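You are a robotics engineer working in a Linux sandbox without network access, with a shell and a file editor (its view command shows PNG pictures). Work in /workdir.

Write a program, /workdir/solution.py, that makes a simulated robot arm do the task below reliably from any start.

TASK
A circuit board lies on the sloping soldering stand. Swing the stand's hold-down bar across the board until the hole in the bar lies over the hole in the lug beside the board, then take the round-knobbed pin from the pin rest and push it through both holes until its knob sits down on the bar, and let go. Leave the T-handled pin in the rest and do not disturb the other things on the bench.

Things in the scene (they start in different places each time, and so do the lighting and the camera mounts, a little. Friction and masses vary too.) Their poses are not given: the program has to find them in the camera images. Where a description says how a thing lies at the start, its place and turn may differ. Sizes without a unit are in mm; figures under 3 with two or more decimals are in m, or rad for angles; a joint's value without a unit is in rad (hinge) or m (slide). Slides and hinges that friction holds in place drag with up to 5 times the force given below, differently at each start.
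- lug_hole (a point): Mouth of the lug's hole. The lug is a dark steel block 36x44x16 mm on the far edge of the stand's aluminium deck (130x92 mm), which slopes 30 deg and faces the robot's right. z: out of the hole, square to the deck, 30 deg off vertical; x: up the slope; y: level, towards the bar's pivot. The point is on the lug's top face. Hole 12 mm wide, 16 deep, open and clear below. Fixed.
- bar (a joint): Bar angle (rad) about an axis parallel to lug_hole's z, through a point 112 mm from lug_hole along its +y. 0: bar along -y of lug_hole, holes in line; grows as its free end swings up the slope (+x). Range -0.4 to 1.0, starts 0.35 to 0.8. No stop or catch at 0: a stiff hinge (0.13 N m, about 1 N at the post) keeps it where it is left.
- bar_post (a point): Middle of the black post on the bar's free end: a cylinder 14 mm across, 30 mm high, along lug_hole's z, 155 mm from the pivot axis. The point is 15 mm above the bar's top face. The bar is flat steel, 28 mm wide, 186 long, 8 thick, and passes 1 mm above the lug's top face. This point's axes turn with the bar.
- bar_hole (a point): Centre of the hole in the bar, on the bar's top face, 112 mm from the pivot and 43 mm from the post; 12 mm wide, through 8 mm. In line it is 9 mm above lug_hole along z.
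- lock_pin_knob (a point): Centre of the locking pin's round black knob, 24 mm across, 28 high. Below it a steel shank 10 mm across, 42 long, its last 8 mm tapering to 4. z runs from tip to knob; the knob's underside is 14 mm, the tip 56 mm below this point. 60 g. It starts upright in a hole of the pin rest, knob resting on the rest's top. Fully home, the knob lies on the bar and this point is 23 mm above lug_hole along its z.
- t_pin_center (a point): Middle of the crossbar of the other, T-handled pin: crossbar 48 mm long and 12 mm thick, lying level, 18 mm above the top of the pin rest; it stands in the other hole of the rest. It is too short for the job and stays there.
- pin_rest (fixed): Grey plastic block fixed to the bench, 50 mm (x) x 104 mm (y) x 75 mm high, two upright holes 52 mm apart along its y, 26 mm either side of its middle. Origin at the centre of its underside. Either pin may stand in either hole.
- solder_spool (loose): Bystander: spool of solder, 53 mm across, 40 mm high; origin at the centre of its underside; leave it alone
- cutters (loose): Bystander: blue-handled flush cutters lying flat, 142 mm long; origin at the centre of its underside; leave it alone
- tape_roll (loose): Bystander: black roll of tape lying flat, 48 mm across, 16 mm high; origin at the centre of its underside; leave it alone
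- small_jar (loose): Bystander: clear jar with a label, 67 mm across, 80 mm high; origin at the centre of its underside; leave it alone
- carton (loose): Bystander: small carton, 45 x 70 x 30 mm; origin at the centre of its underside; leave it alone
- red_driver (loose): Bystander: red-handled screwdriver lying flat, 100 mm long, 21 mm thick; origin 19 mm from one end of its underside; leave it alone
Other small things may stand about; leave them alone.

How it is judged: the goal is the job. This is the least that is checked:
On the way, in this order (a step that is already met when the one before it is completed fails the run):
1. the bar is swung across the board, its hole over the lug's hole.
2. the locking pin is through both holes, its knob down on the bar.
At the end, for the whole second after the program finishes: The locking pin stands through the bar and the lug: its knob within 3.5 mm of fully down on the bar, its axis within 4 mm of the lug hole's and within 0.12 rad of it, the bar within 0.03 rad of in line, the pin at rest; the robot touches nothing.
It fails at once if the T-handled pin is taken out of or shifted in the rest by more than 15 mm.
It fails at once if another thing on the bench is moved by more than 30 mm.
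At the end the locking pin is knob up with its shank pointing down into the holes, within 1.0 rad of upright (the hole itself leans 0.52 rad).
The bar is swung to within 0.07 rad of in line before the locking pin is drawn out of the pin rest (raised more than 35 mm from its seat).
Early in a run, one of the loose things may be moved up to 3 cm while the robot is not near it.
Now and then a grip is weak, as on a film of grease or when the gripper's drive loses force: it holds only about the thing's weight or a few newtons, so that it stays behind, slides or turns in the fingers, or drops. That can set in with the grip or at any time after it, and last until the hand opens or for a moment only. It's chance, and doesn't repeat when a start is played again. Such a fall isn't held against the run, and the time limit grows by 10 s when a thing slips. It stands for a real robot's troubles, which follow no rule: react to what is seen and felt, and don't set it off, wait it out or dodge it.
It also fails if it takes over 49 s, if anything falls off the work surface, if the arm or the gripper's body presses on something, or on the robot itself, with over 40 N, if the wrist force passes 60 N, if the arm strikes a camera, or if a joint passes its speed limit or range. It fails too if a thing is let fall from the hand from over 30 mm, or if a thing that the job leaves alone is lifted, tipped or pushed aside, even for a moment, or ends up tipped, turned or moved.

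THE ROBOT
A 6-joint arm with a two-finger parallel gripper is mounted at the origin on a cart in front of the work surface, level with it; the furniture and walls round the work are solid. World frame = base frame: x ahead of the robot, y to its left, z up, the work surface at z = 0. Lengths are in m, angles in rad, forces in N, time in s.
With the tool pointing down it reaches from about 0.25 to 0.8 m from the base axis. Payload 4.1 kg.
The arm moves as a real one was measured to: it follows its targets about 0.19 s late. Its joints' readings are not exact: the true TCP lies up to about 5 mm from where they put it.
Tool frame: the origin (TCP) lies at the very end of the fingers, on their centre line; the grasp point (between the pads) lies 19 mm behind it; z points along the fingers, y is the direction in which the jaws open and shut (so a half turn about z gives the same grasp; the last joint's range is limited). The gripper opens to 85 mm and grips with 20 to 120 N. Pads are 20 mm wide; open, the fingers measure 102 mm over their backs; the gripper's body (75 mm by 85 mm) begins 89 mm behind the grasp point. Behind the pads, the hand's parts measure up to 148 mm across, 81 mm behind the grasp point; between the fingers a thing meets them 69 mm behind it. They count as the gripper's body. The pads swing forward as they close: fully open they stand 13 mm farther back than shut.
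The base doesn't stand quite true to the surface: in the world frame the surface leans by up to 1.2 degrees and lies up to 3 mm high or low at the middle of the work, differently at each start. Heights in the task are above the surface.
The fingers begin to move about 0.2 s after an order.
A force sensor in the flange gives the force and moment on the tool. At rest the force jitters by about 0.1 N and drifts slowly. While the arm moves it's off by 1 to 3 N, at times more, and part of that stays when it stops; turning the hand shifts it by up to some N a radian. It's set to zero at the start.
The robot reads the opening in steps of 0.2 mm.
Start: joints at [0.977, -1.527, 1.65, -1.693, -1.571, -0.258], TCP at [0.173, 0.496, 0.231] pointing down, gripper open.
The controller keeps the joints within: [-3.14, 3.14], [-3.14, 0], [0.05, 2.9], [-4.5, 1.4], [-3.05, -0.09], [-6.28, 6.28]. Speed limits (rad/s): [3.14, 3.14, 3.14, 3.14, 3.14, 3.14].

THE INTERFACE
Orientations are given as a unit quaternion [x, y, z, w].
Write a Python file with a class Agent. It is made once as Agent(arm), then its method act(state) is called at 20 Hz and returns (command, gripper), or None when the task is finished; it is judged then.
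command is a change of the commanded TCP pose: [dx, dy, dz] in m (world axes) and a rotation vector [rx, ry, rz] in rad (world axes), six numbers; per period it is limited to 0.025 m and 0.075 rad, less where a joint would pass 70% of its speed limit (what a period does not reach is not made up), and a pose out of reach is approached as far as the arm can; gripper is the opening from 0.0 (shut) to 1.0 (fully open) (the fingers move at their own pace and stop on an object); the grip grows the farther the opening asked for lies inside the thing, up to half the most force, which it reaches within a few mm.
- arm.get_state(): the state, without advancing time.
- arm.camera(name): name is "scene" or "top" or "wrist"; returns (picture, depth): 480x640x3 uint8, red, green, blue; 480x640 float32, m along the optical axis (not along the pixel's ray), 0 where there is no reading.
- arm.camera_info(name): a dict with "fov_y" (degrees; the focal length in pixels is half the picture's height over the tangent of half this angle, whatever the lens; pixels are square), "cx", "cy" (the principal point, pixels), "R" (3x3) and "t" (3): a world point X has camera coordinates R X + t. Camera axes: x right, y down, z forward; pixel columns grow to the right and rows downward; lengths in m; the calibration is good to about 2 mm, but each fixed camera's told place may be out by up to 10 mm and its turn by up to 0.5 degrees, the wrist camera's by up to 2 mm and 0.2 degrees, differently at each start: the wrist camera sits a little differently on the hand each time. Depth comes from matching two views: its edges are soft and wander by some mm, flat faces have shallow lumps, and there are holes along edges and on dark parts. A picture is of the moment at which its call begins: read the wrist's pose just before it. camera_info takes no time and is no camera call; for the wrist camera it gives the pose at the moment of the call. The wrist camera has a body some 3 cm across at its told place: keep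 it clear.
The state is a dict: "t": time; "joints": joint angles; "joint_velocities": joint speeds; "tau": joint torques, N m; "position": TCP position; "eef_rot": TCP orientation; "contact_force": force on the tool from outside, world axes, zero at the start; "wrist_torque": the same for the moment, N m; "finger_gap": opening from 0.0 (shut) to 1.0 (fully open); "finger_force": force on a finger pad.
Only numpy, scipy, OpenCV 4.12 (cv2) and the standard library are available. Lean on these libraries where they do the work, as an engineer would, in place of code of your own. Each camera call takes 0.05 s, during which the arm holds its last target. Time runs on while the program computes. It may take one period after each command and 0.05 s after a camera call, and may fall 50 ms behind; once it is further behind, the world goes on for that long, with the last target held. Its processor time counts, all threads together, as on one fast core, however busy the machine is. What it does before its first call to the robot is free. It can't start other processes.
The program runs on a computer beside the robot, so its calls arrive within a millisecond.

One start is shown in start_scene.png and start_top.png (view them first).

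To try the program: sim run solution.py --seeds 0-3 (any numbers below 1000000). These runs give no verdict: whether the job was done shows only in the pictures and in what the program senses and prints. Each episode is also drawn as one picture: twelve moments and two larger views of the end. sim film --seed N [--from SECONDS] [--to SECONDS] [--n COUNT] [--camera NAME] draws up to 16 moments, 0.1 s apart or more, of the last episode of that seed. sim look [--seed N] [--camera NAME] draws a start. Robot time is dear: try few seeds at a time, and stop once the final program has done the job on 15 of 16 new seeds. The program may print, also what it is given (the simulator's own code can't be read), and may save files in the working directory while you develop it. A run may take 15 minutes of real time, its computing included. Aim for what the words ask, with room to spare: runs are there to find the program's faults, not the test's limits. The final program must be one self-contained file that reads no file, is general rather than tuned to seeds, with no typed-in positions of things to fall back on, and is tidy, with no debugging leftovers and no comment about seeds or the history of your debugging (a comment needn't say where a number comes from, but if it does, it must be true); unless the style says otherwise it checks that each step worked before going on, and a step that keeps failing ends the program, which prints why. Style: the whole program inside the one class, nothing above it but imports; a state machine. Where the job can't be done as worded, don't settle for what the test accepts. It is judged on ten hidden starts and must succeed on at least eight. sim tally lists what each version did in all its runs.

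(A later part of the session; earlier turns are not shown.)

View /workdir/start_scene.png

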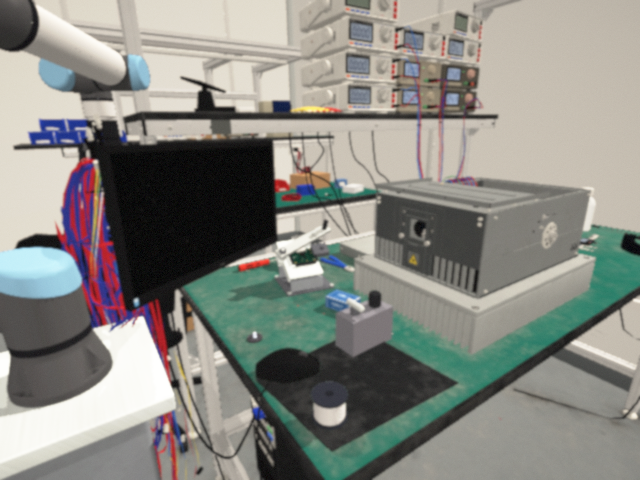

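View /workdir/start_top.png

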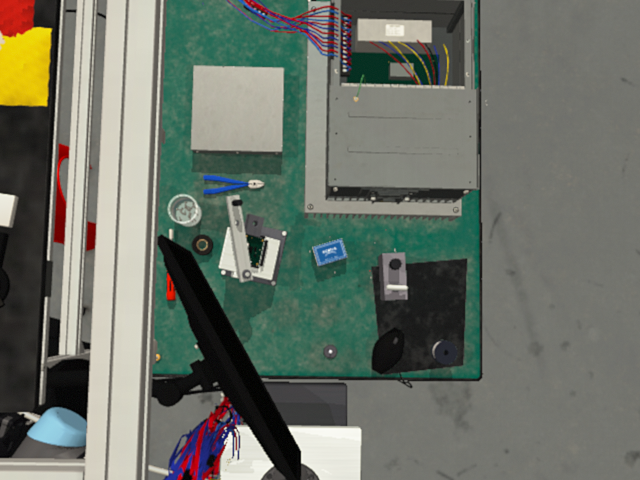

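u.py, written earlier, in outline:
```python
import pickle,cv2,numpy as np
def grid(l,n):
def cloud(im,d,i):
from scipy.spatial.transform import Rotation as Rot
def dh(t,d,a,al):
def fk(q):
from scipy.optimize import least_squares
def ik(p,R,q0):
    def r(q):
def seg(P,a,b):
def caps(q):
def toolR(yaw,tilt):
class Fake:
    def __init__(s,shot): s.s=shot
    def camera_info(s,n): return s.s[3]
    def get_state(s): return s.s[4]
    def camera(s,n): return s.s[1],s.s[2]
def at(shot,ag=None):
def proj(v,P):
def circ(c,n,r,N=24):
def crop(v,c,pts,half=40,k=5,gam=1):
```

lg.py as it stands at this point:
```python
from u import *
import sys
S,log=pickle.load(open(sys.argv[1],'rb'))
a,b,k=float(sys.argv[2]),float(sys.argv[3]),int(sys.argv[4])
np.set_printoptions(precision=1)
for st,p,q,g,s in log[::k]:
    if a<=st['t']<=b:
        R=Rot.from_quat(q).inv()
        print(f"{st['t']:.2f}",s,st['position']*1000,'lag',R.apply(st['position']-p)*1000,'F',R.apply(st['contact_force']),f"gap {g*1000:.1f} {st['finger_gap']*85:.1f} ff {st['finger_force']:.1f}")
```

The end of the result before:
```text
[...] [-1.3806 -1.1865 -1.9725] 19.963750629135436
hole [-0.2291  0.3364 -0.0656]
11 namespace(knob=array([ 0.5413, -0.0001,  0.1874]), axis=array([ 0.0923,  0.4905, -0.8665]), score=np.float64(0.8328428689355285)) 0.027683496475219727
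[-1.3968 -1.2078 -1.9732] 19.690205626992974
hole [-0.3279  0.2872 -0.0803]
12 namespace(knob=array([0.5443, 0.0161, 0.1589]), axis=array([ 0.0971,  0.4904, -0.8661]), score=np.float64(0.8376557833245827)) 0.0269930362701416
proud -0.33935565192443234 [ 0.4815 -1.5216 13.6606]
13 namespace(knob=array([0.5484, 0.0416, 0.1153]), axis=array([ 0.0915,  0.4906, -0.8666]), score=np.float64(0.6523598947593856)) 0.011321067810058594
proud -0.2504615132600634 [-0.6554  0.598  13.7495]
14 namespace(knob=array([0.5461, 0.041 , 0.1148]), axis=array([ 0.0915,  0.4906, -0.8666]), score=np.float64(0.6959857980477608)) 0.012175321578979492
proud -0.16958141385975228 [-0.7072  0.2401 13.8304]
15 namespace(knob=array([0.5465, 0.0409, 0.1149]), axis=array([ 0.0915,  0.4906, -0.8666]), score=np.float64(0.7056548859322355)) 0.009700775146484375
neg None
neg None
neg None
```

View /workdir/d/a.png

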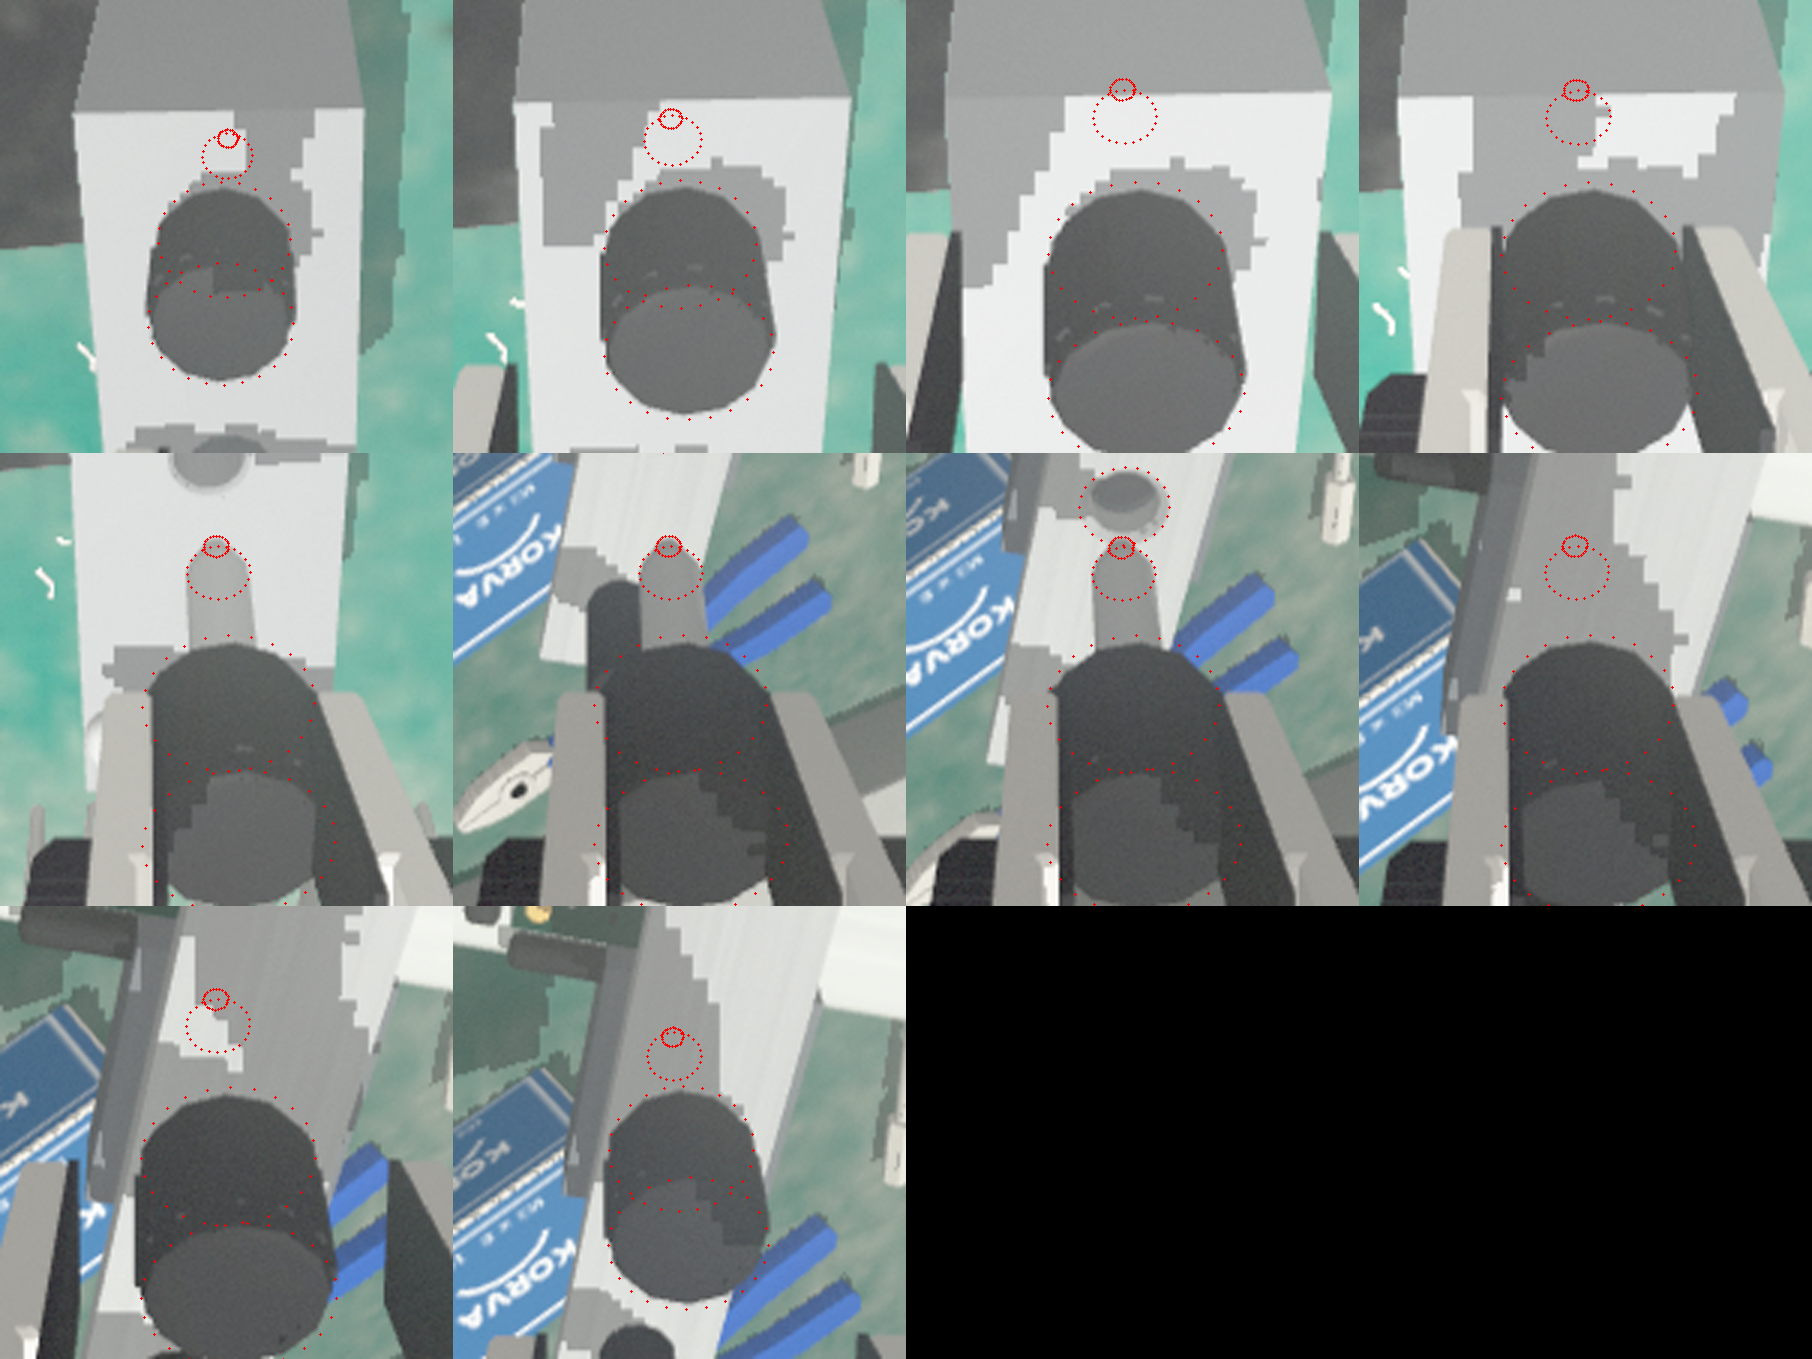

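```bash
cd /workdir; cat solution.py devtail.py > dev.py; sim run dev.py --seeds 2-5
```

```text
seed 2: ran (26.3 s)
  peaks (forces smoothed over 0.04 s; joint_speed as a share of its limit): {'wrist_N': 10.49, 'joint_speed': 0.56}
  printed:
    [0.1 survey] [5.0 come_in] [5.3 measure_stand bar=0.6185] [6.5 measure_lug] [11.6 swing_bar bar=-0.0007] [12.4 check_bar bar=0.0004] [14.1 find_pin sc=0.56] [16.4 grip_pin] [17.8 draw_pin held=[-0.1  0.3 -6.2] 20.0 sc=0.79] [19.1 carry_pin] [19.6 aim_pin held=[ 0.   0.3 -6.2] 19.7 sc=0.79] [23.4 insert_pin] [24.5 release_pin] Done: the knob is -0.0 mm off the bar.
    [24.9 check_pin sc=0.60] 
    LOG /workdir/d/run_217794964_1679.pkl weak []
seed 3: ran (25.75 s)
  peaks (forces smoothed over 0.04 s; joint_speed as a share of its limit): {'wrist_N': 8.56, 'joint_speed': 0.59}
  printed:
    [0.1 survey] [5.0 come_in] [5.3 measure_stand bar=0.3925] [6.5 measure_lug] [10.8 swing_bar bar=-0.0005] [11.7 check_bar bar=-0.0004] [13.3 find_pin sc=0.67] [15.8 grip_pin] [17.1 draw_pin held=[ 0.1  0.2 -6.6] 19.5 sc=0.84] [18.6 carry_pin] [19.1 aim_pin held=[ 0.2 -0.  -6.7] 19.7 sc=0.80] [22.8 insert_pin] [23.9 release_pin] Done: the knob is 0.1 mm off the bar.
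    [24.4 check_pin sc=0.64] 
    LOG /workdir/d/run_217794974_1677.pkl weak []
seed 4: ran (26.85 s, 0.05 s of it while the program computed)
  peaks (forces smoothed over 0.04 s; joint_speed as a share of its limit): {'wrist_N': 10.27, 'joint_speed': 0.6}
  printed:
    [0.1 survey] [5.0 come_in] [5.4 measure_stand bar=0.6258] [6.7 measure_lug] [11.7 swing_bar bar=0.0003] [12.6 check_bar bar=-0.0004] [14.4 find_pin sc=0.69] [16.6 grip_pin] [18.0 draw_pin held=[-0.2 -0.  -6.4] 20.2 sc=0.87] [19.8 carry_pin] [20.2 aim_pin held=[-0.3  0.  -6.5] 20.1 sc=0.85] [23.9 insert_pin] [25.1 release_pin] Done: the knob is 0.1 mm off the bar.
    [25.5 check_pin sc=0.67] 
    LOG /workdir/d/run_217795035_1676.pkl weak []
seed 5: ran (27.1 s)
  peaks (forces smoothed over 0.04 s; joint_speed as a share of its limit): {'wrist_N': 9.74, 'joint_speed': 0.61}
  printed:
    [0.1 survey] [5.0 come_in] [5.4 measure_stand bar=0.3750] [6.6 measure_lug] [10.8 swing_bar bar=0.0003] [11.7 check_bar bar=-0.0011] [13.9 find_pin sc=0.65] [16.2 grip_pin] [17.6 draw_pin held=[-0.3  0.8 -6.3] 20.0 sc=0.79] [19.9 carry_pin] [20.4 aim_pin held=[-0.4  0.8 -6.2] 20.2 sc=0.77] [24.1 insert_pin] [25.3 release_pin] Done: the knob is 0.0 mm off the bar.
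    [25.8 check_pin sc=0.65] 
    LOG /workdir/d/run_217794924_1675.pkl weak []
seed 2 drawn, picture: /workdir/pics/film_12_2.png
seed 3 drawn, picture: /workdir/pics/film_12_3.png
seed 4 drawn, picture: /workdir/pics/film_12_4.png
seed 5 drawn, picture: /workdir/pics/film_12_5.png
4 run
```

View /workdir/pics/film_12_2.png

```bash
cd /workdir; cat > cl.py <<'E'
from u import *
import sys
M=np.load('d/mon.npy')[::3]
def box(lo,hi): return np.mgrid[lo[0]:hi[0]:.01,lo[1]:hi[1]:.01,lo[2]:hi[2]:.01].reshape(3,-1).T
O={'mon':M,'case':np.vstack([box((.645,-.36,.1),(.7,-.045,.27)),box((.625,-.38,.08),(.7,-.01,.11))]),'shelf':np.vstack([box((.245,.39,.4),(.5,.6,.49)),box((.24,.5,0),(.3,.56,.8))])}
for f in sys.argv[1:]:
    S,log=pickle.load(open(f,'rb'));best={}
    for st,*_,s in log[::3]:
        for k,(a,b,r) in caps(st['joints']).items():
            for o,P in O.items():
                d=seg(P,a,b)-r
                if d<best.get((o,k),(9,))[0]: best[o,k]=(round(float(d),3),round(st['t'],1))
    print(f,sorted([(v,k) for k,v in best.items()])[:4])
E
python3 cl.py d/run_2177*; python3 lg.py d/run_217794964_1679.pkl 19.5 24 2
python3 - <<'E'
from u import *
import glob
for f in glob.glob('d/run_*'):
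    S,log=pickle.load(open(f,'rb'))
    for s in S:
        if s[5]=='find_pin':
            ag,v=at(s);p=ag.pin_in_rest(v);u=proj(v,circ(p.knob-.014*p.axis,p.axis,.007)).astype(int);print(v.image[u[:,1],u[:,0]].max(1)[::3], v.valid[u[:,1],u[:,0]].mean())
E
```

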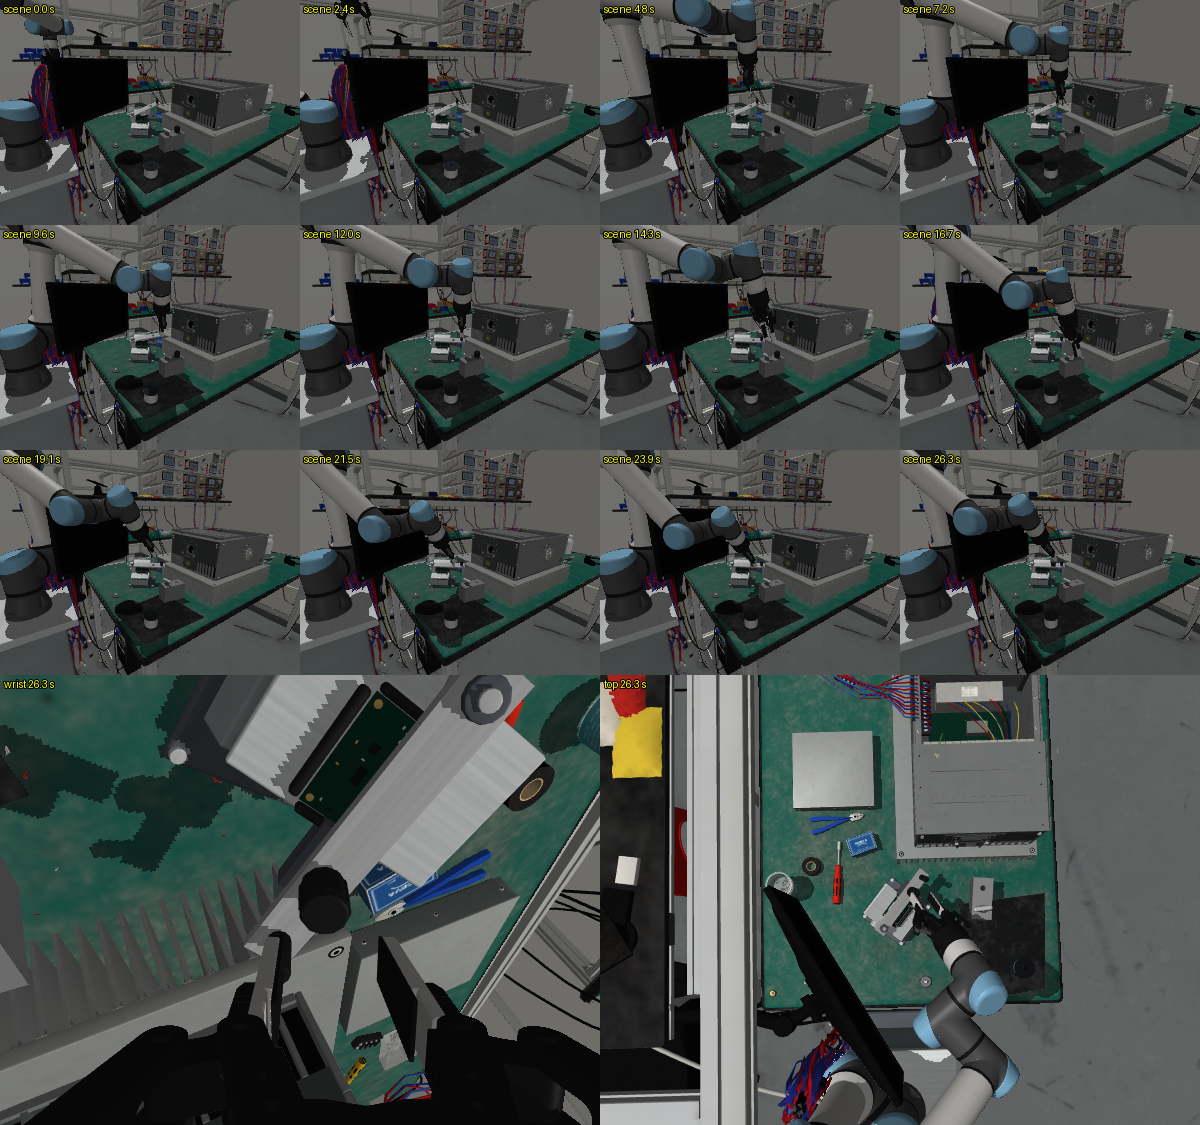

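```text
d/run_217794924_1675.pkl [((-0.015, 10.4), ('case', 'w3')), ((0.004, 6.9), ('case', 'hand')), ((0.007, 0.0), ('shelf', 'hand')), ((0.014, 0.0), ('shelf', 'cam'))]
d/run_217794964_1679.pkl [((-0.002, 15.8), ('mon', 'upper')), ((0.007, 0.0), ('shelf', 'hand')), ((0.014, 0.0), ('shelf', 'cam')), ((0.022, 0.2), ('shelf', 'w2'))]
d/run_217794974_1677.pkl [((0.007, 0.0), ('shelf', 'hand')), ((0.013, 15.2), ('mon', 'upper')), ((0.014, 0.0), ('shelf', 'cam')), ((0.022, 0.2), ('shelf', 'w2'))]
d/run_217795035_1676.pkl [((0.007, 0.0), ('shelf', 'hand')), ((0.012, 24.9), ('mon', 'fore')), ((0.014, 0.0), ('shelf', 'cam')), ((0.022, 0.2), ('shelf', 'w2'))]
19.50 aim_pin [531.3 -84.9 160.5] lag [ 0.  -0.  -0.2] F [ 2.5  2.5 -0.8] gap 12.0 19.2 ff 61.2
19.65 insert_pin [531.4 -84.9 160.4] lag [-0.8 -0.2 -2.3] F [ 2.6  2.6 -0.8] gap 12.0 19.2 ff 61.2
19.75 insert_pin [531.5 -84.6 160. ] lag [-2.7 -0.4 -6.9] F [ 2.6  2.6 -1.4] gap 12.0 19.2 ff 61.2
19.85 insert_pin [532.2 -83.6 158.1] lag [-3.5 -0.6 -8.9] F [ 2.8  2.1 -1.6] gap 12.0 19.2 ff 61.2
19.95 insert_pin [533.4 -81.8 154.7] lag [-2.4 -0.4 -6.3] F [ 2.5  2.6 -0.2] gap 12.0 19.2 ff 61.2
20.05 insert_pin [534.3 -80.2 151.7] lag [-1.4 -0.2 -3.9] F [ 2.6  2.5 -1.2] gap 12.0 19.2 ff 61.2
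20.15 insert_pin [535.  -79.2 149.9] lag [-1.  -0.1 -2.8] F [ 2.7  2.4 -0.7] gap 12.0 19.2 ff 61.2
20.25 insert_pin [535.4 -78.6 148.7] lag [-0.8 -0.  -2.4] F [ 2.4  2.8 -1. ] gap 12.0 19.2 ff 61.2
20.35 insert_pin [535.8 -78.1 147.7] lag [-0.7 -0.  -2.2] F [ 2.6  2.3 -1.2] gap 12.0 19.2 ff 61.2
20.45 insert_pin [536.1 -77.6 146.8] lag [-0.7 -0.  -2.2] F [ 2.7  2.6 -1.2] gap 12.0 19.2 ff 61.2
20.55 insert_pin [536.5 -77.2 145.9] lag [-0.9 -0.  -2.7] F [ 2.7  2.3 -1. ] gap 12.0 19.2 ff 61.2
20.65 insert_pin [536.8 -76.8 145. ] lag [-1.3 -0.  -3.8] F [ 2.8  2.8 -1.1] gap 12.0 19.2 ff 61.2
20.75 insert_pin [537.3 -76.2 143.7] lag [-1.5 -0.  -4.4] F [ 2.8  3.  -1.1] gap 12.0 19.2 ff 61.2
20.85 insert_pin [537.9 -75.4 141.9] lag [-1.6 -0.  -4.6] F [ 2.6  2.5 -1.2] gap 12.0 19.2 ff 61.2
20.95 insert_pin [538.6 -74.5 140.2] lag [-1.7 -0.  -4.7] F [ 2.4  2.5 -1.1] gap 12.0 19.2 ff 61.2
21.05 insert_pin [539.3 -73.7 138.3] lag [-1.6 -0.  -4.8] F [ 2.5  3.5 -1.2] gap 12.0 19.2 ff 61.2
21.15 insert_pin [540.  -72.8 136.4] lag [-1.7 -0.  -4.8] F [ 2.9  2.4 -1.3] gap 12.0 19.2 ff 61.2
21.25 insert_pin [540.7 -71.9 134.6] lag [-1.7 -0.  -4.8] F [ 3.   2.8 -1.1] gap 12.0 19.2 ff 61.2
21.35 insert_pin [541.4 -71.  132.7] lag [-1.7 -0.  -4.8] F [ 2.7  2.9 -1.2] gap 12.0 19.2 ff 61.2
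21.45 insert_pin [542.1 -70.1 130.8] lag [-1.7 -0.  -4.8] F [ 2.8  2.4 -1.5] gap 12.0 19.2 ff 61.2
21.55 insert_pin [542.8 -69.3 128.9] lag [-1.7 -0.  -4.8] F [ 2.5  2.6 -1. ] gap 12.0 19.2 ff 61.2
21.65 insert_pin [543.5 -68.4 127. ] lag [-1.7 -0.  -4.8] F [ 2.8  2.5 -1.7] gap 12.0 19.2 ff 61.2
21.75 insert_pin [544.3 -67.5 125.2] lag [-1.7 -0.  -4.8] F [ 2.8  2.6 -1.5] gap 12.0 19.2 ff 61.2
21.85 insert_pin [545.  -66.6 123.3] lag [-1.7 -0.  -4.8] F [ 2.3  2.  -1.2] gap 12.0 19.2 ff 61.2
21.95 insert_pin [545.7 -65.7 121.4] lag [-1.7 -0.  -4.8] F [ 2.3  2.2 -1. ] gap 12.0 19.2 ff 61.2
22.05 insert_pin [546.4 -64.8 119.5] lag [-1.7 -0.  -4.8] F [ 2.   2.1 -1.1] gap 12.0 19.2 ff 61.2
22.15 insert_pin [547.1 -63.9 117.6] lag [-1.4 -0.  -4.1] F [ 2.3  3.  -1.7] gap 12.0 19.2 ff 61.2
22.25 insert_pin [547.7 -63.1 115.9] lag [-1.  -0.  -3.1] F [ 2.6  2.4 -1.3] gap 12.0 19.2 ff 61.2
22.35 insert_pin [548.2 -62.5 114.5] lag [-0.7 -0.  -2.2] F [ 2.6  2.7 -1. ] gap 12.0 19.2 ff 61.2
22.45 insert_pin [548.6 -62.  113.5] lag [-0.5 -0.  -1.5] F [ 2.7  2.7 -1.2] gap 12.0 19.2 ff 61.2
22.55 insert_pin [548.9 -61.6 112.8] lag [-0.4 -0.  -1.2] F [ 2.6  2.1 -0.9] gap 12.0 19.2 ff 61.2
22.65 insert_pin [549.1 -61.4 112.2] lag [-0.3 -0.  -1.1] F [ 2.7  2.3 -1.4] gap 12.0 19.2 ff 61.2
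22.75 insert_pin [549.3 -61.2 111.8] lag [-0.3 -0.  -1.1] F [ 2.6  2.5 -1.3] gap 12.0 19.2 ff 61.2
22.85 insert_pin [549.4 -61.  111.3] lag [-0.3 -0.  -1.1] F [ 2.6  2.4 -1.2] gap 12.0 19.2 ff 61.2
22.95 insert_pin [549.6 -60.8 110.9] lag [-0.3 -0.  -1.1] F [ 2.5  2.8 -0.9] gap 12.0 19.2 ff 61.2
23.05 insert_pin [549.9 -60.7 110.7] lag [-0.6 -0.1 -1.2] F [ 1.7  3.  -7.7] gap 12.0 19.2 ff 61.7
23.15 insert_pin [550.2 -60.8 110.7] lag [-0.4 -0.1  0.2] F [  0.5   3.  -13.1] gap 12.0 19.2 ff 62.1
23.25 insert_pin [550.2 -60.9 110.8] lag [-0.5 -0.2  0.1] F [-0.2  2.5 -7.6] gap 12.0 19.2 ff 61.9
23.35 release_pin [550.  -60.8 110.8] lag [-0.4 -0.1 -0. ] F [ 0.6  2.5 -4.8] gap 40.0 19.2 ff 61.6
23.50 release_pin [549.9 -60.8 110.8] lag [-0.3 -0.1 -0.1] F [ 1.2  2.7 -4.6] gap 40.0 19.2 ff 61.5
23.60 release_pin [549.9 -60.8 110.8] lag [-0.3 -0.1 -0.1] F [ 1.5  2.5 -4.3] gap 40.0 19.2 ff 61.5
23.70 release_pin [549.8 -60.6 110.6] lag [-0. -0. -0.] F [ 2.1  3.1 -2.2] gap 40.0 32.6 ff 0.0
23.80 release_pin [549.8 -60.6 110.6] lag [-0. -0. -0.] F [ 2.   3.1 -1.7] gap 40.0 39.9 ff 0.0
23.90 release_pin [549.8 -60.6 110.6] lag [0.3 0.  0.7] F [ 2.4  3.  -2.1] gap 40.0 39.9 ff 0.0
24.00 release_pin [549.7 -60.6 110.7] lag [2.2 0.  6.1] F [ 2.3  2.9 -1.7] gap 40.0 39.9 ff 0.0
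[43 49 49 48 48 44 43 43] 1.0
[66 63 67 62 66 65 64 62] 1.0
[64 64 65 69 64 64 66 64] 0.9583333333333334
[47 48 54 50 47 70 66 69] 1.0
[65 64 66 64 62 60 59 58] 1.0
```

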